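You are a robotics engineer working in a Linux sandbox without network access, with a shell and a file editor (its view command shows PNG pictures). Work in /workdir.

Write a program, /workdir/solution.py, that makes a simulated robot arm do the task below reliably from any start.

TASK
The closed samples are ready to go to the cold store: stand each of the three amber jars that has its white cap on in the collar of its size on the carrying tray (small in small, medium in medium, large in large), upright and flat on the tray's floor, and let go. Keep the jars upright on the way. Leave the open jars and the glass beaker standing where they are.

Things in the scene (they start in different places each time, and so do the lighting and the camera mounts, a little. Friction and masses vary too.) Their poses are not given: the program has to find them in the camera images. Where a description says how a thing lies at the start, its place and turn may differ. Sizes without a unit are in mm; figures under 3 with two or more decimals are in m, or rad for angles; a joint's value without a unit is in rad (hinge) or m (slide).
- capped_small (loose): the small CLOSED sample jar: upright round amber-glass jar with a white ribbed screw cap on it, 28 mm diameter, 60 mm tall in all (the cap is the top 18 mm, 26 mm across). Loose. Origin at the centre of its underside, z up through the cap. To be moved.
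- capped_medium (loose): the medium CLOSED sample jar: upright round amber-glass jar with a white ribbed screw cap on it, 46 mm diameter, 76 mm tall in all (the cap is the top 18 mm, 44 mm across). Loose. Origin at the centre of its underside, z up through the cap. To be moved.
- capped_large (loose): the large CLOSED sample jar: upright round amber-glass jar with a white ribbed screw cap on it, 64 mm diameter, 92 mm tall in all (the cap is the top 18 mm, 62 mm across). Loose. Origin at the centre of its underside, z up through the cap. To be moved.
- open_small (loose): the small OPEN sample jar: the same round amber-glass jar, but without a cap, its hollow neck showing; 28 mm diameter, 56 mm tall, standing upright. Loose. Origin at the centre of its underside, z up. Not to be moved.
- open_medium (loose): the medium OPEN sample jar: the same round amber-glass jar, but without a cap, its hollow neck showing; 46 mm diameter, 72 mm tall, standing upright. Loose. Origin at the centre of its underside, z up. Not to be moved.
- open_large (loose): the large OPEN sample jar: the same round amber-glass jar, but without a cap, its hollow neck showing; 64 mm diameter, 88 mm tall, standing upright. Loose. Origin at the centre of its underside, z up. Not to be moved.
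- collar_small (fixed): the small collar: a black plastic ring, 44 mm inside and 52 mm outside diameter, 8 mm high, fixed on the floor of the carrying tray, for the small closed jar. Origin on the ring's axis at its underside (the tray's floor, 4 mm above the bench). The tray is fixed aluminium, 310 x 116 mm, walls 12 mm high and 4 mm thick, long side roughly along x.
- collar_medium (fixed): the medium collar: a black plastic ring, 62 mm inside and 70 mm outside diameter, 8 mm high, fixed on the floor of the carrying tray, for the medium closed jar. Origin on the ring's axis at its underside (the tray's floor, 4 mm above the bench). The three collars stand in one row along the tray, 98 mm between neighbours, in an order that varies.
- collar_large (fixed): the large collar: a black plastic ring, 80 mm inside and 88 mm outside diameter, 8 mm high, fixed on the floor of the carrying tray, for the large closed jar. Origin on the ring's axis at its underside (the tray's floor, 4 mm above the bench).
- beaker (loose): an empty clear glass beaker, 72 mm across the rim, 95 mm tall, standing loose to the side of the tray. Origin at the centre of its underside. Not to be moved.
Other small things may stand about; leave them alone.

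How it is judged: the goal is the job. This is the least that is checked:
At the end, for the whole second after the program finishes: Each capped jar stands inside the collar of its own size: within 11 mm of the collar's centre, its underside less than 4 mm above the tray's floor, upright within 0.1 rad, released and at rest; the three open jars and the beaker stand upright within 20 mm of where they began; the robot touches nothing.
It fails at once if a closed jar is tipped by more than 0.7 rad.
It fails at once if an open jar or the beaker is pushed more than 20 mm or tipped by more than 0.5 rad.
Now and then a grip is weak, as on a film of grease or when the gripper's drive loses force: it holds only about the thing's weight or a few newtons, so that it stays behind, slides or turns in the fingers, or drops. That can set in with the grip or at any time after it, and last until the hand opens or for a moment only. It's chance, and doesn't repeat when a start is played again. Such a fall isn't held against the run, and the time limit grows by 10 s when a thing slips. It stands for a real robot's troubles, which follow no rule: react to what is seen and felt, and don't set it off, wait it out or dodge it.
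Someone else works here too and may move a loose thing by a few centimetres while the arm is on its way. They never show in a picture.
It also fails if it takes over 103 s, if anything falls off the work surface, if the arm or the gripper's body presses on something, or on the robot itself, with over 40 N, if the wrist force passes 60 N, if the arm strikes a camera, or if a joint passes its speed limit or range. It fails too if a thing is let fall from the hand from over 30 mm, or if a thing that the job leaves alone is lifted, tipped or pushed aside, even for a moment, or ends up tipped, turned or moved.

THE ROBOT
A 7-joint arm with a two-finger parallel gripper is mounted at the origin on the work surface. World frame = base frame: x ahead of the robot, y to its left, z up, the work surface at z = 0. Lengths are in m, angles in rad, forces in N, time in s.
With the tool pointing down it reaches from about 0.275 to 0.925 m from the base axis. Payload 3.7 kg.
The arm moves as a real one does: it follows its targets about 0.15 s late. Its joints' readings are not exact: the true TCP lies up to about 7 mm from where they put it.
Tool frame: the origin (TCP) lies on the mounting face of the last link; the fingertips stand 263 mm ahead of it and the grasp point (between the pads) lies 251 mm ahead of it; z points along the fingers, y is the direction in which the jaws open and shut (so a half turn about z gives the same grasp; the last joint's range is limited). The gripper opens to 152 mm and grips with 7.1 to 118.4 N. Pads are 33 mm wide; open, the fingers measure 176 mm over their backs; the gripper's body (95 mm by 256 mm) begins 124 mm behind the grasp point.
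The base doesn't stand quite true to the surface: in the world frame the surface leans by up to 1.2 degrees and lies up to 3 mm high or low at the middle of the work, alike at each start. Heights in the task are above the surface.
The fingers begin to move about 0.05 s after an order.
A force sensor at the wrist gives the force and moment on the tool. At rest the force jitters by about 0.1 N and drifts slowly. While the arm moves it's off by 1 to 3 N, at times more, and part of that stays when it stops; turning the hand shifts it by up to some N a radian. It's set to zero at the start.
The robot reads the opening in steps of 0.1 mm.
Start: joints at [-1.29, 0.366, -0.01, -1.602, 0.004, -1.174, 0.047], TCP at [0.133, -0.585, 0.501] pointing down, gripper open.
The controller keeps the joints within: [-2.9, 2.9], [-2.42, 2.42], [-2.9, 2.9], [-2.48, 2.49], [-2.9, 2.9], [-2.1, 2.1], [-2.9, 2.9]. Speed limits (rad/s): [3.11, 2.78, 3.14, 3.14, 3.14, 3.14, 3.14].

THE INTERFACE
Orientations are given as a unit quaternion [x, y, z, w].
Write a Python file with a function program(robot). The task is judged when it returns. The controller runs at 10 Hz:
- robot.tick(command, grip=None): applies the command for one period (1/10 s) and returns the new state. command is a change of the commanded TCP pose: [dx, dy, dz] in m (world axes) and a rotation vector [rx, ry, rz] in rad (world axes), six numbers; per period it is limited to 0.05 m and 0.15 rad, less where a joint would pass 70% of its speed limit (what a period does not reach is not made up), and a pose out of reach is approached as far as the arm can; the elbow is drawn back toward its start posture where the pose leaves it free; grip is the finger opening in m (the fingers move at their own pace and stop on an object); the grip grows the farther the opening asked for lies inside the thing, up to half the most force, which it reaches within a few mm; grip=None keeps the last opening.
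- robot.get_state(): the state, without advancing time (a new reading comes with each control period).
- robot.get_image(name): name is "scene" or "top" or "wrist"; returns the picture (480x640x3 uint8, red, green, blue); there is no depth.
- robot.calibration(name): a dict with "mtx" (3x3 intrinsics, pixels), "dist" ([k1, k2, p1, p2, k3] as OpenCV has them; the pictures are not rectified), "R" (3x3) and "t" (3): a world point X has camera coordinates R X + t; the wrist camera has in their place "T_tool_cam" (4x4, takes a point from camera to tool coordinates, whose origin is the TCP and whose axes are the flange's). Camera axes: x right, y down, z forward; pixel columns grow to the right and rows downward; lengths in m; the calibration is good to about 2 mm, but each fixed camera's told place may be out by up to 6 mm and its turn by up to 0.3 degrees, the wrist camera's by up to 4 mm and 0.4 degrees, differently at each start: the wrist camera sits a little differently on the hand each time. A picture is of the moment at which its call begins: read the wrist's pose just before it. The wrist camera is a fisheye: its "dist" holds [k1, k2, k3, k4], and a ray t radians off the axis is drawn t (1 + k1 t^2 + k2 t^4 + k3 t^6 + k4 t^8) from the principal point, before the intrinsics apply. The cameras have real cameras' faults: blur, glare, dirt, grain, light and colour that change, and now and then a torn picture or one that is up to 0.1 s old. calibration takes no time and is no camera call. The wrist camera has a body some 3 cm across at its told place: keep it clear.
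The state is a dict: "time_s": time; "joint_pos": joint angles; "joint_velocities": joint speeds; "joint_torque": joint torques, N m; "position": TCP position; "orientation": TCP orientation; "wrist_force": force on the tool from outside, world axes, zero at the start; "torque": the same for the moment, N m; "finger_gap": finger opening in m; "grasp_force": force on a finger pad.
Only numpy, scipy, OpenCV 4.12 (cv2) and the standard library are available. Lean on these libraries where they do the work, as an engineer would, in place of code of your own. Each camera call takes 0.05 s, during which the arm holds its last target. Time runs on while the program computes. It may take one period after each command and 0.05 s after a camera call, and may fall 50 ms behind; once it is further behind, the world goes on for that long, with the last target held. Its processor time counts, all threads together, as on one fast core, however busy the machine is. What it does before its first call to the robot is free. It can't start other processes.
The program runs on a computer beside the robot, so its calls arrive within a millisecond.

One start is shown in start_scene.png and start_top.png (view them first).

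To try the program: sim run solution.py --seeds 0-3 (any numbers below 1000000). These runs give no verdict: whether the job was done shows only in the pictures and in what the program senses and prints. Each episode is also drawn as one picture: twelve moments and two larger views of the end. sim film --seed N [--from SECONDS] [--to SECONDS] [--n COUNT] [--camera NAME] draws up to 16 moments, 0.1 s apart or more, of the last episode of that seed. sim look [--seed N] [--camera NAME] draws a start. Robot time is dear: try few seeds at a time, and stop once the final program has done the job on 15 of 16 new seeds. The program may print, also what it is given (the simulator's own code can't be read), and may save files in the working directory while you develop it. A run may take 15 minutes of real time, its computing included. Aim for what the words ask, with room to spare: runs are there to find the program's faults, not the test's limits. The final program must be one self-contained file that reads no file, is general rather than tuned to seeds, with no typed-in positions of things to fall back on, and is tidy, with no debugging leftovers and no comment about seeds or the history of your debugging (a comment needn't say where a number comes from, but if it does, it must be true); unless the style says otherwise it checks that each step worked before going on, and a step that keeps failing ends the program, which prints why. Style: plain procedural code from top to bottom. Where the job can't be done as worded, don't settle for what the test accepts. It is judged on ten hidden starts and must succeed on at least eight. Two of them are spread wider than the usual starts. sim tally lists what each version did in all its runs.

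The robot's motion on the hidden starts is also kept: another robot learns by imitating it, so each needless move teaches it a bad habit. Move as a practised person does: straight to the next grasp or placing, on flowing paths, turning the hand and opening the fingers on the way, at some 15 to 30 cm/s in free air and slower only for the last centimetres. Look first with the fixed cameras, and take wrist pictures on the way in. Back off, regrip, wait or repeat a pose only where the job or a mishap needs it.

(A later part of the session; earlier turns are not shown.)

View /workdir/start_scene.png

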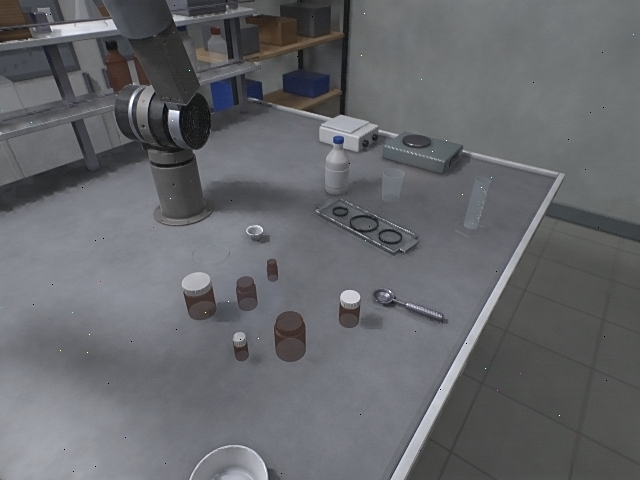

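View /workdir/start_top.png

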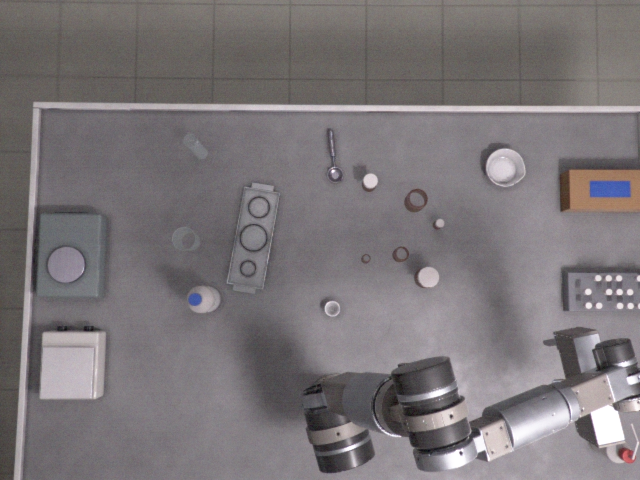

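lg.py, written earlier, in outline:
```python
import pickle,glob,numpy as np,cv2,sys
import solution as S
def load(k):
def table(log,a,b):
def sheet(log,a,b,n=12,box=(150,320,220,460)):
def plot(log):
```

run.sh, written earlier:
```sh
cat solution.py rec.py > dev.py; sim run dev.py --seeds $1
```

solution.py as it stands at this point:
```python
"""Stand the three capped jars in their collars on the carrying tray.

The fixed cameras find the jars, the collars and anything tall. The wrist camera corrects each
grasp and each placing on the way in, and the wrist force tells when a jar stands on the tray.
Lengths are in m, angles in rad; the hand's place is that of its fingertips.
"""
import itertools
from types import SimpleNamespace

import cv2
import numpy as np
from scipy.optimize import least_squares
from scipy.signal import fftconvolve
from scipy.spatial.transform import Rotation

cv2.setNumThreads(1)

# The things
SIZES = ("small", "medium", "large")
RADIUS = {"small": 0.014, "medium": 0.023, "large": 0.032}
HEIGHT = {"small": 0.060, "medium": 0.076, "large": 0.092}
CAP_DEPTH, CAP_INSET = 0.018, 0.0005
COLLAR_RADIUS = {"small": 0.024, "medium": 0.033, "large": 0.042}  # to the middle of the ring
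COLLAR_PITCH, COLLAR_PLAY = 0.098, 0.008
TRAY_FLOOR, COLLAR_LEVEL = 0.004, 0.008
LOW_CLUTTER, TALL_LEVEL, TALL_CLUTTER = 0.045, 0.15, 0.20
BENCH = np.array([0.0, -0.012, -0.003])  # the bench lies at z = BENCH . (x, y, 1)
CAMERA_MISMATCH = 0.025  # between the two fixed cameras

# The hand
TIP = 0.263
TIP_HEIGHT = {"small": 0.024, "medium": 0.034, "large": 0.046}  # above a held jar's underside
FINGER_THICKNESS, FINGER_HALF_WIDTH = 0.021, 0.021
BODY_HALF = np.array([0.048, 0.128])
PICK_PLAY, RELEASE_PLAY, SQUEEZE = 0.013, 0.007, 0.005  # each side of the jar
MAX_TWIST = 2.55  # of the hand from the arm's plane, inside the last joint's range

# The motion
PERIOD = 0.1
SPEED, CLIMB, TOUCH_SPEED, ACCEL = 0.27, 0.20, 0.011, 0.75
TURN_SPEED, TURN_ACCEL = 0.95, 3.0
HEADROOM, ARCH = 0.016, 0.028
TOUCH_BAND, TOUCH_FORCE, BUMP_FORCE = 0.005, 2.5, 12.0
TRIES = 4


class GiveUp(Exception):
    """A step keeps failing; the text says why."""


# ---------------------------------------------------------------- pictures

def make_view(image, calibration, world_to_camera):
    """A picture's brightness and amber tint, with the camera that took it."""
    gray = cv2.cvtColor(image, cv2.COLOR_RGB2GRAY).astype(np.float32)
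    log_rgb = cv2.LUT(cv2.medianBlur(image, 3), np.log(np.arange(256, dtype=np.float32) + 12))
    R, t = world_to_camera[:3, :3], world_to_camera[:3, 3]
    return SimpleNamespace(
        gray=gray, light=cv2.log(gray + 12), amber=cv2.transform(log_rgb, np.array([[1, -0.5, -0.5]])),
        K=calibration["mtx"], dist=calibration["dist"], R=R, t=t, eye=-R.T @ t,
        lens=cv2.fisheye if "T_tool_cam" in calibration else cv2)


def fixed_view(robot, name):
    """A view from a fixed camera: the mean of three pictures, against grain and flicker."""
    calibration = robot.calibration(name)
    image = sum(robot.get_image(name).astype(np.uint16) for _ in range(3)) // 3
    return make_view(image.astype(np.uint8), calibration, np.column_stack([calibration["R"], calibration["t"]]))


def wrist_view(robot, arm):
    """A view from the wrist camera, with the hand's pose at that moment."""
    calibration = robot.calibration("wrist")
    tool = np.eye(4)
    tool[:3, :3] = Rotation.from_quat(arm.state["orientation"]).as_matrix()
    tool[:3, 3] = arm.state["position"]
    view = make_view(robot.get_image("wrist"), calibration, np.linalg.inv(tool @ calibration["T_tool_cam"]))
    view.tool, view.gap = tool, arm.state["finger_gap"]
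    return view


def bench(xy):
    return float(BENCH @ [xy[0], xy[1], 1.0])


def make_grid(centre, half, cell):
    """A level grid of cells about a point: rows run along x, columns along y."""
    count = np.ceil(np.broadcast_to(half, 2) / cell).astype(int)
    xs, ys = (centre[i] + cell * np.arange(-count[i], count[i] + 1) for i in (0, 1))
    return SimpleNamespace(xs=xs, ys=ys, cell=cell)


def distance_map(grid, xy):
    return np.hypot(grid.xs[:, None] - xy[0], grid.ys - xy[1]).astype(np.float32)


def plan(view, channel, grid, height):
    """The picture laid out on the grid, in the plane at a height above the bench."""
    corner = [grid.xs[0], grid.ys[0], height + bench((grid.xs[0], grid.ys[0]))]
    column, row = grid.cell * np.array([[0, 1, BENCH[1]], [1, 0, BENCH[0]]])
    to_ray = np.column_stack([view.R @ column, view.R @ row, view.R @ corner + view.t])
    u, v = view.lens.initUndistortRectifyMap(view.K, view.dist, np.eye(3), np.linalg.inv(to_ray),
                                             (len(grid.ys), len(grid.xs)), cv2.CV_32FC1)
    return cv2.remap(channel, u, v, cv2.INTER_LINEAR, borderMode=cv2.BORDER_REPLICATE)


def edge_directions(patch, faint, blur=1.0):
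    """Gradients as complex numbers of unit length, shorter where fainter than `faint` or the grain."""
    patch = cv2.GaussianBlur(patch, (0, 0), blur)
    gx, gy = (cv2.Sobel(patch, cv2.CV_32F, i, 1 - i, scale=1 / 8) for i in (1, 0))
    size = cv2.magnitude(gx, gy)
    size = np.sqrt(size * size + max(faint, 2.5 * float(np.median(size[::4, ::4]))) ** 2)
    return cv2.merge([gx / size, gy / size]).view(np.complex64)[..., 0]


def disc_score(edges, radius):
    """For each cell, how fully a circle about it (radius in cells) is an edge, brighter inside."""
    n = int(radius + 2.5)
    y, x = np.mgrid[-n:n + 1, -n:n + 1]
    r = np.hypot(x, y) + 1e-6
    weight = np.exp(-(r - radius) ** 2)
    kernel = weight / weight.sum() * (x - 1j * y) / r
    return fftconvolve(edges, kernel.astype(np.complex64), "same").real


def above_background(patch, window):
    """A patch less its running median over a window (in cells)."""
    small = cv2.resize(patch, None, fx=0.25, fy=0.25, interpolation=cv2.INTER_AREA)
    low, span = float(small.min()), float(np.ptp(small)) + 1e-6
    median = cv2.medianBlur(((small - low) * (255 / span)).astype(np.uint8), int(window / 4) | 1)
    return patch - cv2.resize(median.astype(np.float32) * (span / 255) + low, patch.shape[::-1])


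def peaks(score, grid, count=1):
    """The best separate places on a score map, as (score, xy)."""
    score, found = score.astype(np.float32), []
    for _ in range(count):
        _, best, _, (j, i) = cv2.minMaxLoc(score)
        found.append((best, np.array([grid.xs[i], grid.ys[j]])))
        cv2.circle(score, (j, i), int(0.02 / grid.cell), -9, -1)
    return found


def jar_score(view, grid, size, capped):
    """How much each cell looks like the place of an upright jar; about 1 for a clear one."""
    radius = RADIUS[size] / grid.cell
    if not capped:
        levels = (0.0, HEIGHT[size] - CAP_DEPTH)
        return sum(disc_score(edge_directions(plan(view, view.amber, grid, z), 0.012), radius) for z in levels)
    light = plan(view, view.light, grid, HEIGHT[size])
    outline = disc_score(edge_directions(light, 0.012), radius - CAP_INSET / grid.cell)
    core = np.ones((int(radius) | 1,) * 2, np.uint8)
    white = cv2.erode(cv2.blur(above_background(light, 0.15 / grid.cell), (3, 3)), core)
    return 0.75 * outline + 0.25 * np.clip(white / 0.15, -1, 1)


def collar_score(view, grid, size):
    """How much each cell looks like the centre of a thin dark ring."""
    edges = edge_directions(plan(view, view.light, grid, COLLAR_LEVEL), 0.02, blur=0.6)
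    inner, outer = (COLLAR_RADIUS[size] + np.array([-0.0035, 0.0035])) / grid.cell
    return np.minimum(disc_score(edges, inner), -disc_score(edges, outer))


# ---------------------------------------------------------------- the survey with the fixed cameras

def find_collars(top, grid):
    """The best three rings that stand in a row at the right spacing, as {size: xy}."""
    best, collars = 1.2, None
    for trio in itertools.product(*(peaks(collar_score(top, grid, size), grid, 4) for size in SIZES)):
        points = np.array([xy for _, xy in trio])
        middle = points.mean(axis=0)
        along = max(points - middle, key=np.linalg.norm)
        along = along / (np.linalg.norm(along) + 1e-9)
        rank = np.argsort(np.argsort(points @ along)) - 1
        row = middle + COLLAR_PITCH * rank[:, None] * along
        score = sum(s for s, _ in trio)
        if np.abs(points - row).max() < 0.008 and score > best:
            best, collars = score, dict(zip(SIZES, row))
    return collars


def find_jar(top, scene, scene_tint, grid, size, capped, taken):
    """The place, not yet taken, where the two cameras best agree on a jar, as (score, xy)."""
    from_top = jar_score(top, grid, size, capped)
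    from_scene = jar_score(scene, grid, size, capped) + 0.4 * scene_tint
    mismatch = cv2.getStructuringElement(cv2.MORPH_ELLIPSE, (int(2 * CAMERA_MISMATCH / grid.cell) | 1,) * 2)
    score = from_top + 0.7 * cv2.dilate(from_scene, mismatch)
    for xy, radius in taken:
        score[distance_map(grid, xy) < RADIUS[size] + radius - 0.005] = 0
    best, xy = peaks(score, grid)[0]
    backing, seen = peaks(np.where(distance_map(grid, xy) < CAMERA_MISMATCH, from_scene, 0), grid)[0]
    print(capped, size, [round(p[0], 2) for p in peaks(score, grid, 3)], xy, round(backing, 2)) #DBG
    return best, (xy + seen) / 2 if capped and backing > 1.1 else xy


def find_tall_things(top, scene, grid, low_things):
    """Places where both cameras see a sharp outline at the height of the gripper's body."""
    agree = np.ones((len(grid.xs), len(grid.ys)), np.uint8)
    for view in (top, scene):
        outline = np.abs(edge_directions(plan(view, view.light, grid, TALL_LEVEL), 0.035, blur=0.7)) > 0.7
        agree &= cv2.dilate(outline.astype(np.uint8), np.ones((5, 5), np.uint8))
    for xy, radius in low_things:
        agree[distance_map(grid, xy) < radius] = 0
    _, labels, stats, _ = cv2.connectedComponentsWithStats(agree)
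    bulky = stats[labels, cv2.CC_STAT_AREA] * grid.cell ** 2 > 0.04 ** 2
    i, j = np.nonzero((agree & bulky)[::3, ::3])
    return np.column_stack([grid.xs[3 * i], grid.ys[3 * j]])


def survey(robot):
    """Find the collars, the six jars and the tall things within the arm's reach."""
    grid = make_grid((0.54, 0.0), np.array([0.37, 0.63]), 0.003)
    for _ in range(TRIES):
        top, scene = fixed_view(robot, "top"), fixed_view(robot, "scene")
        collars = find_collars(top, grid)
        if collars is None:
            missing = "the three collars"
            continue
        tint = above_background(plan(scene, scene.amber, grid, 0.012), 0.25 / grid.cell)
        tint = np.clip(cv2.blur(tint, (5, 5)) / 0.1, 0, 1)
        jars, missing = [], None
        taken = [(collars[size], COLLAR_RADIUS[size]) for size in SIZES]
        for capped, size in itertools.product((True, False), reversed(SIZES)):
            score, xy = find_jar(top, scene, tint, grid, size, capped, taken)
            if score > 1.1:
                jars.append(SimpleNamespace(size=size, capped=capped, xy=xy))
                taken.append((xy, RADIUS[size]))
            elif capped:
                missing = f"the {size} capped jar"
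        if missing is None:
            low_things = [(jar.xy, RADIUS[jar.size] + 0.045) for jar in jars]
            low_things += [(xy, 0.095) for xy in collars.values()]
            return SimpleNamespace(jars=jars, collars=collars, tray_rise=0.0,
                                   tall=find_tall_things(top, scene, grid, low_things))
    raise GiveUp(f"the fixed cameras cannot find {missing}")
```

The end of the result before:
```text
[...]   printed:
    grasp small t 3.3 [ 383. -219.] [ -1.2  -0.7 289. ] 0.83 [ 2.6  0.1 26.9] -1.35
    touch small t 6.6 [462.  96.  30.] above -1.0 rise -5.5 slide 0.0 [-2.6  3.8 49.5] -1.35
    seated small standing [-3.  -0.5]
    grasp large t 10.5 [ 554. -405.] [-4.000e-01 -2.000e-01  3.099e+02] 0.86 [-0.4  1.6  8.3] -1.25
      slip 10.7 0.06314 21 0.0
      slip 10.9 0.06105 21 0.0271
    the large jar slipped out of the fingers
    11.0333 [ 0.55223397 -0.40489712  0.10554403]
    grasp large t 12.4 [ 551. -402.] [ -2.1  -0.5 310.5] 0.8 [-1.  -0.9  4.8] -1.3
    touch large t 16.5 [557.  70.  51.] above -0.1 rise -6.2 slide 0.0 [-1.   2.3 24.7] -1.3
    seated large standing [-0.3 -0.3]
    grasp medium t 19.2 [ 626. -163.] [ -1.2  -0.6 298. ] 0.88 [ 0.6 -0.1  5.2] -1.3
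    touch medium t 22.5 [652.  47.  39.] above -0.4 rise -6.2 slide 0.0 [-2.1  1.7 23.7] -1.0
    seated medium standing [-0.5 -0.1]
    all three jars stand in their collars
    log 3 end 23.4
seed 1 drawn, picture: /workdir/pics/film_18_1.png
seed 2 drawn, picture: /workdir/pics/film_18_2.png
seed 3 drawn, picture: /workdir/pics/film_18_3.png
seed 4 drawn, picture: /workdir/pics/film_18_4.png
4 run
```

```bash
cd /workdir; python3 -c "
from lg import *
c,l=load(3);table(l,2.6,3.8);print();table(l,5.9,7);print();table(l,10.2,12.6)
c,l=load(4);print();table(l,2.3,3.6);sheet(l,2.3,9.5,12);plot(l)"
cat > replay.py <<'E'
from lg import *
np.set_printoptions(suppress=True)
class R:
    def __init__(s,k): s.cal,s.log=load(k);s.i=0;s.last=s.log[0][3]
    def calibration(s,n): return s.cal[n]
    def get_state(s): return s.last
    def nxt(s,kind):
        l=s.log[s.i];s.i+=1
        if l[0]!=kind: sys.exit('diverged at %.2f'%l[3]['time_s'])
        s.last=l[3];return l
    def tick(s,c,g=None): return s.nxt('tick')[3]
    def get_image(s,n):
        l=s.nxt('img');print('@%.2f'%l[3]['time_s'],np.round(S.fingertips(l[3])*1000));return l[2]
S.DBG=True;S.program(R(sys.argv[1]))
E
python3 replay.py 4 | grep -v slip | head -150
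```

View /workdir/m.png

```text
2.68 [ -1.9  -2.  -23.1] 0.00 [ 387.6 -218.7   65.5] 56.0 0 [0.1 1.7 1.3]
2.78 [-0.  -0.1 -8.1] 0.00 [ 388.2 -218.4   48.4] 56.0 0 [-0.  -0.2 -0.5]
2.88 [-0.  -0.  -1.9] 0.00 [ 386.  -218.6   34.9] 56.0 0 [-0.5  0.9 -1.3]
2.98 [-0. -0.  0.] 0.00 [ 384.4 -219.5   28.5] 56.0 0 [ 0.1  0.5 -1.3]
3.08 [0. 0. 0.] 0.00 [ 383.6 -220.7   26.8] 51.1 0 [ 0.2  0.  -0.6]
3.18 [0. 0. 0.] 0.00 [ 382.7 -220.6   26.2] 31.5 0 [0.6 0.2 0.4]
3.28 [0. 0. 0.] 0.00 [ 382.4 -220.4   26. ] 26.7 59 [ 2.7  0.3 26.3]
3.43 [ 0.   0.2 18. ] 0.00 [ 382.1 -220.2   26. ] 26.7 59 [ 4.6 -2.5 19.4]
3.53 [ 0.   0.2 19. ] 0.00 [ 375.9 -216.9   30.6] 26.7 59 [-1.   1.3 -2.8]
3.63 [ 0.   0.2 19. ] 0.00 [ 375.1 -216.7   45.9] 26.7 59 [ 0.3  1.1 -1.7]
3.73 [ 0.   0.2 19. ] 0.00 [ 376.4 -217.4   65.2] 26.7 59 [1.3 0.1 0.5]

5.98 [ 0.  -0.  -1.7] 0.00 [462.5  94.6  37.2] 26.7 59 [ 0.3 -0.2 -0.7]
6.08 [ 0.  -0.  -1.2] 0.00 [462.8  93.8  35. ] 26.7 59 [ 0.4  0.2 -0.6]
6.18 [ 0. -0. -1.] 0.00 [462.2  94.1  33.4] 26.7 59 [ 0.3  0.1 -0.4]
6.28 [ 0. -0. -1.] 0.00 [461.4  94.4  32. ] 26.7 59 [-0.3 -0.1 -0.1]
6.38 [ 0. -0. -1.] 0.00 [460.8  94.4  30.8] 26.7 59 [ 0.5 -0.4 -0.3]
6.48 [ 0. -0. -1.] 0.00 [460.1  94.4  29.5] 26.7 59 [-0.  -0.  -0.5]
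6.58 [ 0. -0. -1.] 0.00 [459.9  94.4  29. ] 26.7 59 [-2.3  3.8 49.1]
6.68 [-1.8 -1.2  2.2] 0.00 [459.4  94.3  28.4] 31.7 0 [-0.9 -0.5  0.6]
6.78 [0. 0. 0.] 0.00 [458.7  93.7  28.1] 43.9 0 [-1.2 -0.5 -0.6]
6.88 [0.  0.1 8. ] 0.00 [458.1  93.4  28.2] 45.8 0 [0.6 0.1 0.2]

10.28 [0. 0. 0.] 0.00 [ 554.5 -405.1   47.3] 87.1 0 [ 0.3 -0.2  0.3]
10.38 [0. 0. 0.] 0.00 [ 554.2 -405.4   47. ] 67.5 0 [ 0.3 -0.2  0.2]
10.48 [0. 0. 0.] 0.00 [ 554.2 -405.5   46.9] 63.0 59 [-0.1  1.4  8.3]
10.63 [ 0.   0.2 18. ] 0.00 [ 554.  -405.8   46.7] 63.1 30 [-1.2  0.6  0.7]
10.73 [ 0.   0.2 19. ] 0.00 [ 550.  -402.9   49.6] 63.1 21 [ 0.3 -1.3 -5.8]
10.88 [ 0.   0.3 28.5] 0.00 [ 549.5 -403.    74.5] 61.0 21 [-0.6 -0.4 -3.9]
11.03 [ 0.   0.3 28.5] 0.00 [ 552.2 -404.9  105.5] 55.3 0 [ 1.3 -0.   0.7]
11.18 [-1.6  1.1 10.6] -0.05 [ 552.9 -405.4  133.7] 59.1 0 [ 0.6 -1.1  1.2]
11.33 [-1.2  1.2 -7.4] -0.00 [ 552.6 -405.6  147.7] 87.2 0 [0.7 0.3 1.8]
11.48 [  0.3   0.2 -25.3] 0.00 [ 551.4 -408.2  147.9] 91.8 0 [0.7 0.5 1.3]
11.63 [  0.3  -0.4 -28.5] 0.00 [ 552.6 -408.1  129.4] 92.0 0 [ 0.1 -0.1  0.6]
11.78 [  0.1  -0.4 -27.2] 0.00 [ 551.9 -406.1   98.8] 92.0 0 [0.3 0.3 0. ]
11.93 [  0.   -0.2 -14.8] 0.00 [ 551.7 -405.8   71.4] 92.0 0 [-0.3 -0.1  0.4]
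12.03 [ 0.  -0.  -1.9] 0.00 [ 551.4 -405.3   57.5] 92.0 0 [ 0.7 -1.1 -1.2]
12.13 [0.  0.  0.4] 0.00 [ 550.4 -404.3   49.3] 92.0 0 [ 0.3  0.3 -1.3]
12.23 [0. 0. 0.] 0.00 [ 550.5 -404.3   47.6] 87.1 0 [ 0.3  0.5 -0.4]
12.33 [0. 0. 0.] 0.00 [ 550.6 -404.5   47.5] 67.5 0 [ 0.3  0.2 -0. ]
12.43 [0. 0. 0.] 0.00 [ 551.  -404.3   47.5] 63.0 59 [-0.7 -0.7  4.4]
12.58 [ 0.   0.2 18. ] 0.00 [ 551.9 -403.3   47.4] 63.0 59 [-1.2 -1.3 14. ]

2.30 [-0. -0.  0.] 0.00 [ 343.2 -398.6   50.1] 92.0 0 [ 0.6  0.7 -1.2]
2.40 [0. 0. 0.] 0.00 [ 342. -400.   48.] 87.1 0 [-0.   0.1 -0.1]
2.50 [0. 0. 0.] 0.00 [ 341.2 -400.8   48. ] 67.5 0 [-1.2  0.4  0.1]
2.60 [0. 0. 0.] 0.00 [ 341.3 -400.6   47.9] 63.2 59 [ 0.6 -0.4 10.6]
2.75 [ 0.   0.2 18. ] 0.00 [ 341.2 -400.5   47.9] 63.2 59 [ 1.1 -1.1  9.9]
2.85 [ 0.   0.2 19. ] 0.00 [ 336.7 -395.1   51.4] 63.2 59 [-0.8  1.7 -5.4]
2.95 [ 0.   0.2 19. ] 0.00 [ 336.1 -394.5   66.8] 63.2 59 [-1.2 -0.2 -2.8]
3.05 [ 0.   0.2 19. ] 0.00 [ 337.2 -395.8   86.3] 63.0 21 [-0. -1. -2.]
3.20 [ 0.   0.3 28.4] 0.00 [ 337.9 -396.6  111.9] 62.8 59 [ 1.4 -0.2 -4.1]
3.35 [ 3.2 17.6 24.4] 0.00 [ 338.1 -395.8  137.9] 62.8 59 [-0.9 -3.6 -2.8]
3.50 [ 5.5 29.9 11.4] 0.00 [ 340.9 -381.9  162.7] 62.8 59 [-2.  -0.9 -3.5]
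@0.00 [ 133. -587.  234.]
@0.00 [ 133. -587.  234.]
@0.00 [ 133. -587.  234.]
@0.00 [ 133. -587.  234.]
@0.00 [ 133. -587.  234.]
@0.00 [ 133. -587.  234.]
True large [1.96, 1.13, 0.96] [ 0.339 -0.393] 1.38
True medium [1.96, 1.22, 1.11] [ 0.663 -0.138] 1.38
True small [1.94, 1.34, 1.26] [ 0.552 -0.138] 1.36
False large [2.29, 1.92, 1.72] [ 0.597 -0.336] 1.62
False medium [2.37, 1.62, 1.45] [ 0.423 -0.159] 1.61
False small [2.72, 1.97, 1.84] [ 0.459 -0.045] 1.72
@1.25 [ 255. -477.  175.]
   spot large True 0.33 [ 293. -399.]
   fit [ 339.2 -397.8] 0.41
@1.40 [ 282. -453.  163.]
   spot large True 0.35 [ 303. -385.]
   fit [ 340.6 -398.3] 0.7
@1.55 [ 308. -431.  153.]
   spot large True 0.94 [ 339. -398.]
   fit [ 340.5 -399.3] 0.74
@1.70 [ 329. -414.  139.]
   spot large True 0.97 [ 345. -399.]
   fit [ 343.8 -397.2] 0.77
@1.85 [ 339. -403.  120.]
   spot large True 0.98 [ 340. -400.]
   fit [ 340.3 -400.6] 0.84
@2.60 [ 341. -401.   48.]
grasp large t 2.6 [ 344. -400.] [ -0.6  -3.  310.9] 1.05 [-0.1 -0.9 11.4] -1.35
@3.05 [ 337. -396.   86.]
   slide 7.5 0.93
@3.20 [ 338. -397.  112.]
   slide 7.4 1.01
@3.35 [ 338. -396.  138.]
   slide 7.5 0.99
@3.50 [ 341. -382.  163.]
   slide 7.2 0.96
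@3.65 [ 352. -360.  183.]
   slide 4.4 0.97
@3.80 [ 355. -321.  184.]
   slide 6.0 0.92
@3.95 [ 363. -279.  182.]
   slide 7.2 0.83
@4.10 [ 371. -239.  180.]
   slide 8.1 0.82
@4.25 [ 378. -199.  178.]
   slide 7.8 0.84
@4.40 [ 386. -159.  176.]
   slide 7.4 0.88
@4.55 [ 393. -120.  175.]
   slide 6.9 0.96
@4.70 [400. -80. 175.]
   slide 6.8 0.97
@4.85 [408. -40. 175.]
   slide 6.6 0.94
@5.00 [416.  -1. 175.]
   slide 6.3 0.93
@5.15 [418.  38. 169.]
   slide 6.2 0.95
@5.30 [424.  76. 164.]
   slide 6.3 0.98
@5.45 [432. 115. 158.]
   slide 6.2 0.90
@5.60 [440. 155. 152.]
   slide 6.2 0.89
@5.75 [448. 194. 146.]
   slide 6.2 0.89
@5.90 [457. 235. 140.]
   slide 6.3 0.75
@6.05 [464. 269. 133.]
   slide 6.2 0.74
   tray [387.2 264.  575.4 318.8 481.3 291.4] -4.3 50 52
@6.20 [467. 294. 126.]
   slide 6.1 0.76
   tray [386.9 263.4 575.2 317.7 481.  290.5] -0.5 77 83
@6.35 [468. 303. 119.]
   slide 5.6 0.71
   tray [387.4 263.4 575.6 318.3 481.5 290.9] -1.0 112 121
@6.50 [475. 297. 116.]
   slide 5.5 0.69
   tray [386.9 262.8 575.1 317.4 481.  290.1] 1.5 88 103
@6.65 [484. 293. 103.]
   slide 5.9 0.62
   tray [386.7 262.7 574.9 317.7 480.8 290.2] 1.4 88 98
@6.80 [480. 289.  86.]
   slide 6.4 0.72
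   tray [386.1 263.2 574.4 317.8 480.3 290.5] -0.3 85 94
@6.95 [479. 289.  76.]
   slide 6.3 0.74
   tray [386.  263.2 574.3 317.9 480.1 290.6] 0.1 89 94
@7.10 [479. 288.  72.]
   slide 5.9 0.73
   tray [386.  263.3 574.3 317.7 480.2 290.5] -0.2 79 92
@7.25 [480. 287.  69.]
   slide 5.4 0.71
   tray [386.  263.3 574.3 317.7 480.2 290.5] -0.3 84 92
@7.40 [478. 288.  67.]
   slide 5.7 0.72
   tray [386.  263.4 574.3 317.8 480.1 290.6] -0.3 80 91
@7.55 [477. 288.  65.]
   slide 5.8 0.74
   tray [385.9 263.5 574.3 317.7 480.1 290.6] -0.2 82 91
@7.70 [476. 288.  63.]
   slide 5.9 0.73
   tray [385.9 263.2 574.2 317.5 480.  290.4] -0.2 83 92
@7.85 [476. 287.  62.]
   slide 5.8 0.73
   tray [385.9 263.2 574.2 317.6 480.  290.4] -0.1 85 92
@8.00 [475. 287.  60.]
   slide 5.9 0.73
   tray [385.9 263.2 574.3 317.4 480.1 290.3] -0.2 83 91
@8.15 [475. 287.  58.]
   slide 5.8 0.71
   tray [385.7 263.1 574.1 317.3 479.9 290.2] 0.4 81 91
@8.30 [476. 288.  57.]
   slide 6.1 0.72
   tray [385.9 263.3 574.3 317.6 480.1 290.4] 0.0 87 92
@8.45 [477. 288.  56.]
   slide 6.3 0.71
   tray [386.1 263.3 574.4 317.7 480.2 290.5] -0.1 85 92
@8.60 [477. 288.  55.]
   slide 6.1 0.72
   tray [386.  263.2 574.4 317.5 480.2 290.4] 0.1 86 93
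@8.75 [477. 289.  53.]
   slide 6.1 0.72
   tray [386.  263.  574.4 317.4 480.2 290.2] 0.2 78 92
touch large t 8.9 [477. 289.  59.] above -6.5 rise 0.1 slide 7.4 [-2.2  0.2 20.1] -1.35
@9.20 [479. 290.  53.]
   spot large True 0.74 [482. 290.]
   fit [481.4 288.8] 0.69
seated large unsure [ 1.2 -1.6]
@10.95 [531. -27. 113.]
   spot small True 0.97 [ 556. -151.]
   fit [ 556.7 -150.9] 0.91
   spot medium False 1.18 [ 427. -173.]
@11.10 [537. -62. 107.]
   spot small True 0.98 [ 557. -151.]
   fit [ 555.7 -150.4] 0.72
   spot medium True 0.96 [ 665. -152.]
@11.25 [548. -99. 106.]
   spot small True 0.94 [ 554. -151.]
   fit [ 555.  -149.5] 0.6
   spot medium False 1.15 [ 427. -171.]
@11.40 [ 553. -127.  105.]
   spot small True 0.95 [ 554. -148.]
   fit [ 554.4 -149.1] 0.76
   spot medium True 0.97 [ 665. -152.]
@11.55 [ 552. -146.   98.]
   spot small True 0.96 [ 553. -152.]
   fit [ 553.  -152.2] 0.81
```

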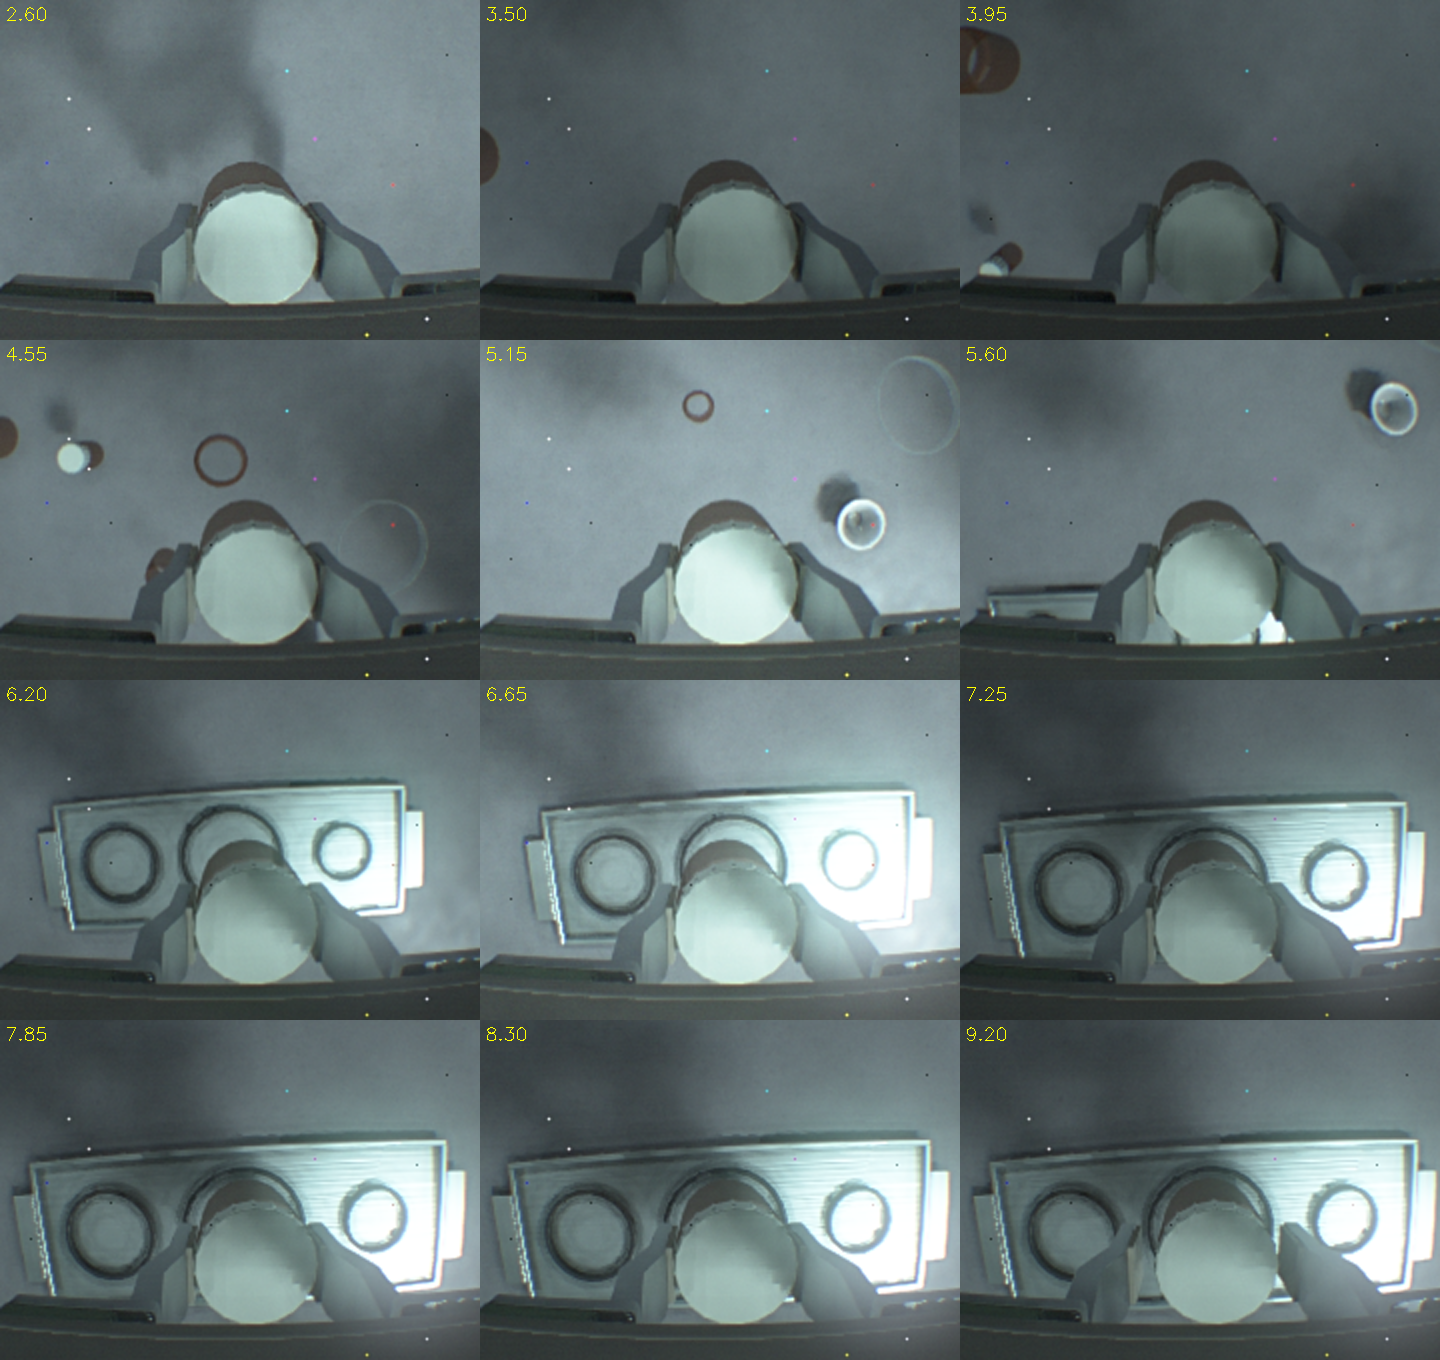

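```bash
cd /workdir; cat solution.py > dev.py; cat >> dev.py <<'E'
def program(robot):
    world=survey(robot);arm=take_arm(robot)
    jar=[j for j in world.jars if j.capped and j.size=='small'][0]
    reach_for(robot,arm,world,jar)
    for e in (0.5,1,1.5,2,3,4,6,10,2,1.3):
        for _ in range(3 if e==.5 else 2):
            drive(robot,arm,grip=.028-e/1000);print(e,arm.state['finger_gap'],round(arm.state['grasp_force'],1),np.round(arm.state['wrist_force'],1))
    for v in [.03]*2+[-.012]*10:
        drive(robot,arm,(0,0,v));print(np.round(fingertips(arm.state)*1000,1),round(arm.state['grasp_force'],1),np.round(arm.state['wrist_force'],1))
        if arm.state['wrist_force'][2]>35: break
    let_go(robot,arm,jar)
E
sim run dev.py --seeds 4
```

```text
seed 4: ran (7.53 s, 0.08 s of it while the program computed)
  peaks (forces smoothed over 0.04 s; joint_speed as a share of its limit): {'wrist_N': 48.61, 'joint_speed': 0.22}
  printed:
    0.5 0.05115 0.0 [-0.2  0.  -0.4]
    0.5 0.033 0.0 [-0.   0.6  0.5]
    0.5 0.02816 0.1 [0.5 0.2 0. ]
    1 0.02739 13.4 [ 2.6  0.7 24.8]
    1 0.02739 16.0 [ 4.4 -0.7 23.4]
    1.5 0.02717 27.8 [ 4.  -0.5 24.5]
    1.5 0.02717 29.2 [ 3.7 -0.3 26.3]
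    2 0.02706 41.4 [ 2.9  0.3 27.9]
    2 0.02695 42.8 [ 2.6  0.9 28.6]
    3 0.02684 59.3 [ 2.1  1.  30. ]
    3 0.02684 59.3 [ 1.5  1.5 30.7]
    4 0.02684 59.3 [ 1.3  1.7 31.8]
    4 0.02684 59.3 [ 0.7  2.2 32.7]
    6 0.02684 59.3 [ 0.4  2.8 33.4]
    6 0.02684 59.3 [-0.1  2.8 34.6]
    10 0.02684 59.3 [-0.5  3.2 35.3]
    10 0.02684 59.3 [-0.8  3.6 36.3]
    2 0.02695 48.7 [-1.   4.  36.6]
    2 0.02695 43.0 [-1.4  4.  37.3]
    1.3 0.02717 26.0 [-1.5  4.2 37.6]
    1.3 0.027280000000000002 24.1 [-2.2  4.5 38.5]
    [ 380.9 -219.4   25.1] 23.9 [-0.2  2.5 25.4]
    [ 380.3 -219.    25.3] 23.8 [ 1.5 -0.5 -0.1]
    [ 378.1 -217.8   25.8] 23.8 [ 0.1  0.2 -0.3]
    [ 379.3 -218.3   26.7] 23.8 [-0.   0.7 -0.4]
    [ 380.7 -218.8   27.2] 23.8 [ 0.6  0.  -0.6]
    [ 381.2 -219.    27.5] 23.8 [ 0.5  0.4 -0.3]
    [ 381.2 -218.9   27.7] 23.8 [ 0.4  0.1 -0.6]
    [ 381.1 -218.7   26.8] 23.8 [ 0.   0.1 -0.1]
    [ 381.6 -219.    25.1] 24.1 [-1.   3.7 19.6]
    [ 382.2 -219.7   24.8] 24.2 [-4.1  5.4 46. ]
seed 4 drawn, picture: /workdir/pics/film_19_4.png
1 run
```

```bash
cd /workdir; python3 - <<'E'
s=open('solution.py').read()
def rep(a,b,new):
    global s
    i=s.index(a); j=s.index(b,i) if b else len(s)
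    s=s[:i]+new+s[j:]
def sub(a,b):
    global s
    assert a in s,a
    s=s.replace(a,b)
sub('''a jar, as (score, xy)."""''','''a jar.

    Returns the score, the place as the top camera has it, and how far from that the scene camera
    has it (None if it is not clear there).
    """''')
sub("return best, (xy + seen) / 2 if capped and backing > 1.1 else xy","return best, xy, seen - xy if backing > JAR_FOUND else None")
rep("        jars, missing = [], None","    raise GiveUp(f\"the fixed",'''        jars, mismatches, missing = [], [], None
        taken = [(collars[size], COLLAR_RADIUS[size]) for size in SIZES]
        for capped, size in itertools.product((True, False), reversed(SIZES)):
            score, xy, mismatch = find_jar(top, scene, tint, size, capped, taken)
            if score > JAR_FOUND:
                jars.append(SimpleNamespace(size=size, capped=capped, xy=xy))
                taken.append((xy, RADIUS[size]))
                if capped and mismatch is not None:
                    mismatches.append(mismatch)
            elif capped:
                missing = f"the {size} capped jar"
        if missing is None:
            shift = SCENE_WEIGHT * np.median(mismatches or [np.zeros(2)], axis=0)
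            for jar in jars:
                jar.xy = jar.xy + shift
            collars = {size: xy + shift for size, xy in collars.items()}
            low_things = [(jar.xy, RADIUS[jar.size] + 0.045) for jar in jars]
            low_things += [(xy, 0.095) for xy in collars.values()]
            return SimpleNamespace(jars=jars, collars=collars, tray_rise=0.0, tray_seen=False,
                                   tall=find_tall_things(top, scene, grid, low_things))
''')
sub("CAMERA_MISMATCH = 0.025\n","CAMERA_MISMATCH = 0.025\nSCENE_WEIGHT = 0.7  # the scene camera is the nearer one, so its errors in turn matter less\n")
sub("    score, xy = find_jar(top, scene, amber","    score, xy, _ = find_jar(top, scene, amber")
sub("(arm.place[2] > depth + 0.015 or not sure)","(tips[2] > top - 0.005 or not sure)")
sub("    if not (close_firmly","    arm.place = arm.place + [0, 0, SETTLING]\n    if not (close_firmly")
sub("TOUCH_FORCE, BUMP","SETTLING = 0.003  # the arm creeps this much lower after a descent, and would press a gripped jar down\nTOUCH_FORCE, BUMP")
sub("MAX_TWIST =","LIGHT_SQUEEZE = 0.0003  # about 12 N: the jar slides in the pads before the wrist is loaded hard\nMAX_TWIST =")
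sub("0.010, 0.27, 0.0025","0.012, 0.27, 0.0025")
sub("slide=0.0, slipped=False)","slide=0.0, weak_periods=0, slipped=False)")
rep("def carry(","def update_tray",'''def feel_grip(arm, jar, hold):
    """Note what the fingers tell of a slip. Returns whether the jar is still between them."""
    narrowed = hold.gap - arm.state["finger_gap"]
    if narrowed > 0.0012:  # the pads have slid up to the narrower cap
        hold.slide = max(hold.slide, HEIGHT[jar.size] - CAP_DEPTH - (hold.base[2] - TIP))
    hold.weak_periods = hold.weak_periods + 1 if arm.state["grasp_force"] < FIRM_GRIP else 0
    hold.slipped |= hold.slide > 0 or hold.weak_periods > 0
    return narrowed < 0.005


def carry(robot, arm, world, jar, hold):
    """Carry the held jar to its collar and lower it until it stands.

    Returns "standing" if it met the tray's floor at the expected height, "unsure" if it was lowered
    without that, "put back" if the grip gave on the lift, and "lost" if it left the fingers.
    """
    yaw, origin = placing_yaw(world, jar, arm.yaw), jar.xy
    trays, slides, put_back, eased = [], [], False, False
    for _ in range(PATIENCE):
        if not eased and not feel_grip(arm, jar, hold):
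            return "lost"
        if hold.slipped: print("  slip", round(arm.state["time_s"], 1), arm.state["finger_gap"], round(arm.state["grasp_force"]), round(hold.slide, 4), np.round(fingertips(arm.state) * 1000)) #DBG
        base = held_base(tool_pose(arm.state), hold, hold.slide)
        jar.xy = base[:2]
        if (hold.weak_periods > 1 or hold.slide > 0.015) and np.linalg.norm(arm.place[:2] - origin) < 0.015:
            put_back, yaw = True, arm.yaw
        near = not put_back and np.linalg.norm(jar.xy - world.collars[jar.size]) < LOOK_RANGE
        if not eased and (hold.slipped or near and base[2] > 0.02) or near and not world.tray_seen:
            view = wrist_view(robot, arm)
            slides.append(sight_slide(view, jar.size, hold))
            slide = agreed(slides)
            if slide is not None and slide > hold.slide + 0.0045:
                hold.slide = slide
            if near:
                trays.append(sight_tray(view, world))
                update_tray(world, trays)

        spot = origin if put_back else world.collars[jar.size]
        hang = hold.base[2] - TIP + hold.slide
        level = TRAY_FLOOR if on_tray(world, spot) else 0.0
        goal = np.append(spot - turn_matrix(yaw) @ (hold.base[:2] * [1, -1]), level + hang)
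        floor = skyline(world, arm.place[:2], spot, jar) + HEADROOM + hang
        doubt = 0.006 if hold.slide > 0 else 0.0
        grip = arm.state["finger_gap"] - LIGHT_SQUEEZE if eased and not hold.weak_periods else None
        lowering = steer(robot, arm, goal + [0, 0, doubt], yaw, floor, put_back or world.tray_seen, grip, landing=True)
        above = fingertips(arm.state)[2] - goal[2]
        eased |= lowering and arm.velocity[2] < 0 and above < 0.014 + doubt
        touched = felt(arm)[2] > (TOUCH_FORCE if above < 0.010 + doubt else BUMP_FORCE)
        if lowering and arm.velocity[2] < 0 and (touched or above < -0.008 - doubt):
            print("touch", jar.size, "t %.1f" % arm.state["time_s"], np.round(goal * 1000), "above %.1f rise %.1f slide %.1f" % (above * 1000, world.tray_rise * 1000, hold.slide * 1000), np.round(felt(arm), 1), round(arm.state["grasp_force"]), round(arm.yaw, 2)) #DBG
            jar.xy = spot
            return "put back" if put_back else "standing" if touched and above < 0.005 and not hold.slipped else "unsure"
    raise GiveUp(f"the {jar.size} jar cannot be brought to its collar")


''')
rep("def ground","def held_base",'''def on_tray(world, xy):
    return any(np.linalg.norm(xy - collar) < 0.055 for collar in world.collars.values())


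def ground(world, xy):
    """The height of what a jar at this place stands on."""
    return TRAY_FLOOR if on_tray(world, xy) else 0.0


''')
sub("spotted is None and level != 0:","spotted is None and on_tray(world, guess):")
rep("def move_jar","def program",'''def move_jar(robot, arm, world, jar):
    """Pick one jar and stand it in its collar, trying again after a mishap."""
    outcome = None
    for _ in range(TRIES):
        if outcome != "put back" and not reach_for(robot, arm, world, jar):
            continue
        hold = grasp(robot, arm, world, jar)
        outcome = "lost" if hold is None else carry(robot, arm, world, jar, hold)
        if outcome == "lost":
            print(f"the {jar.size} jar is not in the fingers")
            print(arm.state["time_s"], fingertips(arm.state)) #DBG
            continue
        let_go(robot, arm, jar)
        if outcome == "put back":
            print(f"the grip on the {jar.size} jar gave way; gripping it anew")
            if hold.slide > 0:
                outcome = "slid"
        elif check_seat(robot, arm, world, jar, outcome):
            return
        else:
            print(f"the {jar.size} jar does not stand in its collar")
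    raise GiveUp(f"the {jar.size} jar is not in its collar after {TRIES} attempts")


''')
sub("TRIES, PATIENCE = 4,","TRIES, PATIENCE = 5,")
sub("cv2.setNumThreads(1)\n","cv2.setNumThreads(1)\nnp.set_printoptions(suppress=True) #DBG\n")
open('solution.py','w').write(s)
E
sh run.sh 6-11
```

```text
seed 6: ran (25.56 s, 0.11 s of it while the program computed)
  peaks (forces smoothed over 0.04 s; joint_speed as a share of its limit): {'wrist_N': 30.31, 'joint_speed': 0.21}
  printed:
    grasp small t 3.0 [ 475. -423.] [ -1.5   1.3 288.6] 0.74 [-0.3 -0.9  0.1] -1.35
      slip 3.2 0.02739 15 0.0 [ 476. -423.   26.]
      slip 3.3 0.02739 12 0.0 [ 472. -419.   38.]
      slip 3.5 0.02739 12 0.0 [ 475. -422.   66.]
      slip 3.6 0.02739 12 0.0 [ 478. -423.   82.]
      slip 3.8 0.02739 12 0.0 [ 478. -424.   82.]
      slip 3.9 0.02739 12 0.0 [ 483. -428.   65.]
      slip 4.1 0.02739 12 0.0 [ 479. -425.   45.]
      slip 4.2 0.02739 12 0.0 [ 479. -424.   36.]
      slip 4.3 0.02739 12 0.0 [ 479. -425.   32.]
      slip 4.4 0.02739 12 0.0 [ 479. -424.   30.]
      slip 4.5 0.02739 12 0.0 [ 479. -424.   28.]
      slip 4.6 0.02739 12 0.0 [ 479. -424.   27.]
      slip 4.7 0.02739 12 0.0 [ 479. -424.   26.]
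      slip 4.8 0.02739 12 0.0 [ 479. -424.   24.]
      slip 4.9 0.02739 12 0.0 [ 479. -424.   23.]
      slip 5.0 0.0275 12 0.0 [ 479. -424.   22.]
      slip 5.1 0.0275 12 0.0 [ 479. -424.   21.]
      slip 5.2 0.0275 12 0.0 [ 479. -424.   19.]
      slip 5.3 0.0275 12 0.0 [ 479. -424.   18.]
    touch small t 5.4 [ 479. -424.   26.] above -8.6 rise 0.0 slide 0.0 [-0.2  0.2  0.2] 12 -1.35
    the grip on the small jar gave way; gripping it anew
    grasp small t 5.8 [ 476. -423.] [ -1.1   1.2 278.9] 0.81 [ 0.1 -0.8  0.4] -1.35
    touch small t 10.3 [447. 220.  20.] above -0.3 rise 3.6 slide 0.0 [-1.   1.3 33.1] 15 -1.35
    seated small standing [-0.4 -0.8]
    grasp medium t 14.1 [ 612. -236.] [  0.4   0.7 297.8] 0.88 [-0.   0.8  6.1] -1.6
    touch medium t 17.9 [544. 213.  39.] above 0.2 rise 6.1 slide 0.0 [-2.9  1.  23.9] 14 -1.6
    seated medium standing [-0.3 -0.7]
    grasp large t 20.3 [557.  50.] [ -2.4   0.9 310.7] 0.89 [0.  0.  1.3] -1.6
    touch large t 23.2 [350. 226.  52.] above 1.1 rise 3.7 slide 0.0 [-2.8  0.1 32.5] 15 -1.6
    seated large standing [-0.  -0.5]
    all three jars stand in their collars
    log 8 end 24.2
seed 7: ran (26.8 s, 0.1 s of it while the program computed)
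  peaks (forces smoothed over 0.04 s; joint_speed as a share of its limit): {'wrist_N': 29.05, 'joint_speed': 0.2}
  printed:
    grasp medium t 3.8 [ 599. -375.] [ -3.3  -1.7 297.3] 0.85 [ 0.9 -0.9 -0.6] -1.2
    touch medium t 8.5 [452. 327.  38.] above 0.6 rise 0.6 slide 0.0 [-1.1  1.7 30.9] 15 -1.2
    seated medium standing [-0.1 -0.5]
    grasp small t 12.7 [ 601. -308.] [ -0.9  -0.9 287.9] 0.67 [-0.3  1.4  8. ] -1.2
    touch small t 17.1 [548. 314.  29.] above -0.1 rise 1.7 slide 0.0 [-2.1 -0.3 20.1] 14 -1.2
    seated small standing [ 1.  -0.6]
    grasp large t 20.6 [474. -83.] [ -1.2  -1.2 311.1] 0.87 [-0.2 -1.1  3.7] -1.2
    touch large t 24.4 [356. 345.  52.] above 0.2 rise 1.4 slide 0.0 [-3.  -0.3 21. ] 15 -1.1
    seated large standing [ 1.  -0.6]
    all three jars stand in their collars
    log 7 end 25.4
seed 8: ran (23.27 s, 0.17 s of it while the program computed)
  peaks (forces smoothed over 0.04 s; joint_speed as a share of its limit): {'wrist_N': 25.98, 'joint_speed': 0.21}; upsets: ['capped_small was moved 16 mm at 4.7 s']
  printed:
    grasp large t 2.9 [ 359. -345.] [ -1.1  -1.1 311.1] 0.98 [-0.  -0.1  0. ] -1.35
    touch large t 7.0 [491. 168.  52.] above -1.6 rise -5.9 slide 0.0 [-1.3  2.4 28.9] 15 -1.35
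    seated large standing [-1.2 -1.7]
    grasp medium t 10.0 [ 529. -131.] [ -2.6  -1.2 298.3] 1.02 [-0.  -0.4  3. ] -1.35
    touch medium t 14.6 [685. 199.  39.] above -2.1 rise 2.4 slide 0.0 [-2.7  0.9 22.2] 15 -1.35
    seated medium standing [ 0.4 -1.7]
    grasp small t 17.5 [506. -35.] [ -3.5  -0.9 289. ] 0.8 [ 0.1 -0.9  1.8] -1.35
    touch small t 20.8 [589. 182.  30.] above -1.4 rise 2.5 slide 0.0 [-3.   1.5 27.2] 14 -1.35
    seated small standing [ 0.7 -1.2]
    all three jars stand in their collars
    log 5 end 21.8
seed 9: ran (21.62 s, 0.12 s of it while the program computed)
  peaks (forces smoothed over 0.04 s; joint_speed as a share of its limit): {'wrist_N': 25.3, 'joint_speed': 0.21}; upsets: ['capped_small was moved 22 mm at 2.7 s']
  printed:
    grasp large t 3.3 [ 419. -247.] [ -1.5   1.5 311.1] 0.98 [ 0.7 -0.3 -0.4] -1.35
    touch large t 7.2 [619.  54.  52.] above -2.2 rise 4.7 slide 0.0 [-0.9  1.9 25.7] 14 -1.35
    seated large standing [-0.4 -1.3]
    grasp small t 10.6 [ 574. -313.] [ -2.2   1.5 288.1] 0.78 [0.4 0.1 0.7] -1.35
    touch small t 13.9 [425.  23.  29.] above 1.4 rise -0.4 slide 0.0 [-1.6  0.3 23.7] 16 -1.35
    seated small standing [-0.2 -0.6]
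    grasp medium t 16.4 [ 480. -107.] [ -2.1   1.7 299. ] 0.95 [0.4 0.1 1.6] -1.35
    touch medium t 19.3 [524.  39.  40.] above -0.6 rise 5.6 slide 0.0 [-0.4 -0.5 13.7] 14 -0.6
    seated medium standing [ 0.6 -0.5]
    all three jars stand in their collars
    log 6 end 20.2
seed 10: ran (24.15 s)
  peaks (forces smoothed over 0.04 s; joint_speed as a share of its limit): {'wrist_N': 27.5, 'joint_speed': 0.25}
  printed:
    grasp medium t 3.1 [ 495. -354.] [ -0.6  -3.4 298.3] 0.92 [-0.2 -0.1  2.5] -0.75
    touch medium t 7.2 [587. 106.  39.] above -0.8 rise 1.4 slide 0.0 [-0.4  0.6 11.5] 14 -1.25
    seated medium standing [ 0.6 -2.5]
    grasp small t 10.3 [ 527. -217.] [ -1.7  -3.2 288.2] 0.83 [-0.4 -0.3  3.7] -1.25
    touch small t 13.8 [491. 126.  29.] above -0.2 rise 0.6 slide 0.0 [-1.9  1.6 30. ] 15 -1.25
    seated small standing [ 0.3 -0.5]
    grasp large t 17.2 [ 617. -286.] [ -0.9  -3.2 310.1] 0.96 [-0.5  0.6  5.2] -1.25
      slip 20.0 0.06292 59 0.0045 [403. 139. 149.]
      slip 20.1 0.06292 59 0.0045 [400. 147. 123.]
      slip 20.3 0.06292 59 0.0045 [398. 150.  99.]
      slip 20.4 0.06292 59 0.0045 [399. 149.  84.]
      slip 20.6 0.06292 59 0.0045 [398. 147.  74.]
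      slip 20.7 0.06303 36 0.0045 [397. 146.  69.]
      slip 20.8 0.06314 19 0.0045 [397. 146.  66.]
      slip 20.9 0.06325 16 0.0045 [397. 146.  64.]
      slip 21.0 0.06325 12 0.0045 [396. 146.  63.]
      slip 21.1 0.06325 12 0.0045 [396. 147.  62.]
      slip 21.2 0.06325 12 0.0045 [396. 147.  60.]
      slip 21.3 0.06325 12 0.0045 [396. 147.  59.]
      slip 21.4 0.06325 12 0.0045 [396. 147.  58.]
      slip 21.5 0.06325 12 0.0045 [396. 147.  56.]
      slip 21.6 0.06325 12 0.0045 [396. 147.  55.]
      slip 21.7 0.06325 12 0.0045 [396. 147.  54.]
    touch large t 21.8 [396. 147.  56.] above -2.4 rise -2.0 slide 4.5 [ 1.   2.3 21. ] 15 -1.25
    seated large unsure [ 0.3 -0.4]
    all three jars stand in their collars
    log 10 end 22.8
seed 11: ran (21.79 s, 0.14 s of it while the program computed)
  peaks (forces smoothed over 0.04 s; joint_speed as a share of its limit): {'wrist_N': 24.23, 'joint_speed': 0.26}
  printed:
    grasp large t 3.3 [ 489. -328.] [ -1.8   1.1 310.6] 0.78 [ 0.7 -0.3  0.9] -1.0
    touch large t 7.2 [506. 130.  52.] above -0.6 rise -4.5 slide 0.0 [-1.3  1.5 27.8] 14 -1.35
    seated large standing [ 0.1 -0.8]
    grasp medium t 10.1 [ 495. -139.] [ -1.7   1.2 298.6] 0.82 [-0.  -0.3  2.6] -1.35
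    touch medium t 13.5 [412. 158.  40.] above 0.4 rise -4.2 slide 0.0 [-1.5 -0.2 13.7] 14 -1.05
    seated medium standing [ 0.3 -1. ]
    grasp small t 16.2 [505. -45.] [ -1.5   1.  288.8] 0.68 [-0.   0.1  2.6] -1.05
    touch small t 19.3 [601. 104.  30.] above -1.3 rise -4.2 slide 0.0 [-1.8  2.  25.4] 13 -1.1
    seated small standing [ 0.5 -0.4]
    all three jars stand in their collars
    log 9 end 20.3
seed 6 drawn, picture: /workdir/pics/film_25_6.png
seed 7 drawn, picture: /workdir/pics/film_25_7.png
seed 8 drawn, picture: /workdir/pics/film_25_8.png
seed 9 drawn, picture: /workdir/pics/film_25_9.png
seed 10 drawn, picture: /workdir/pics/film_25_10.png
seed 11 drawn, picture: /workdir/pics/film_25_11.png
6 run
```

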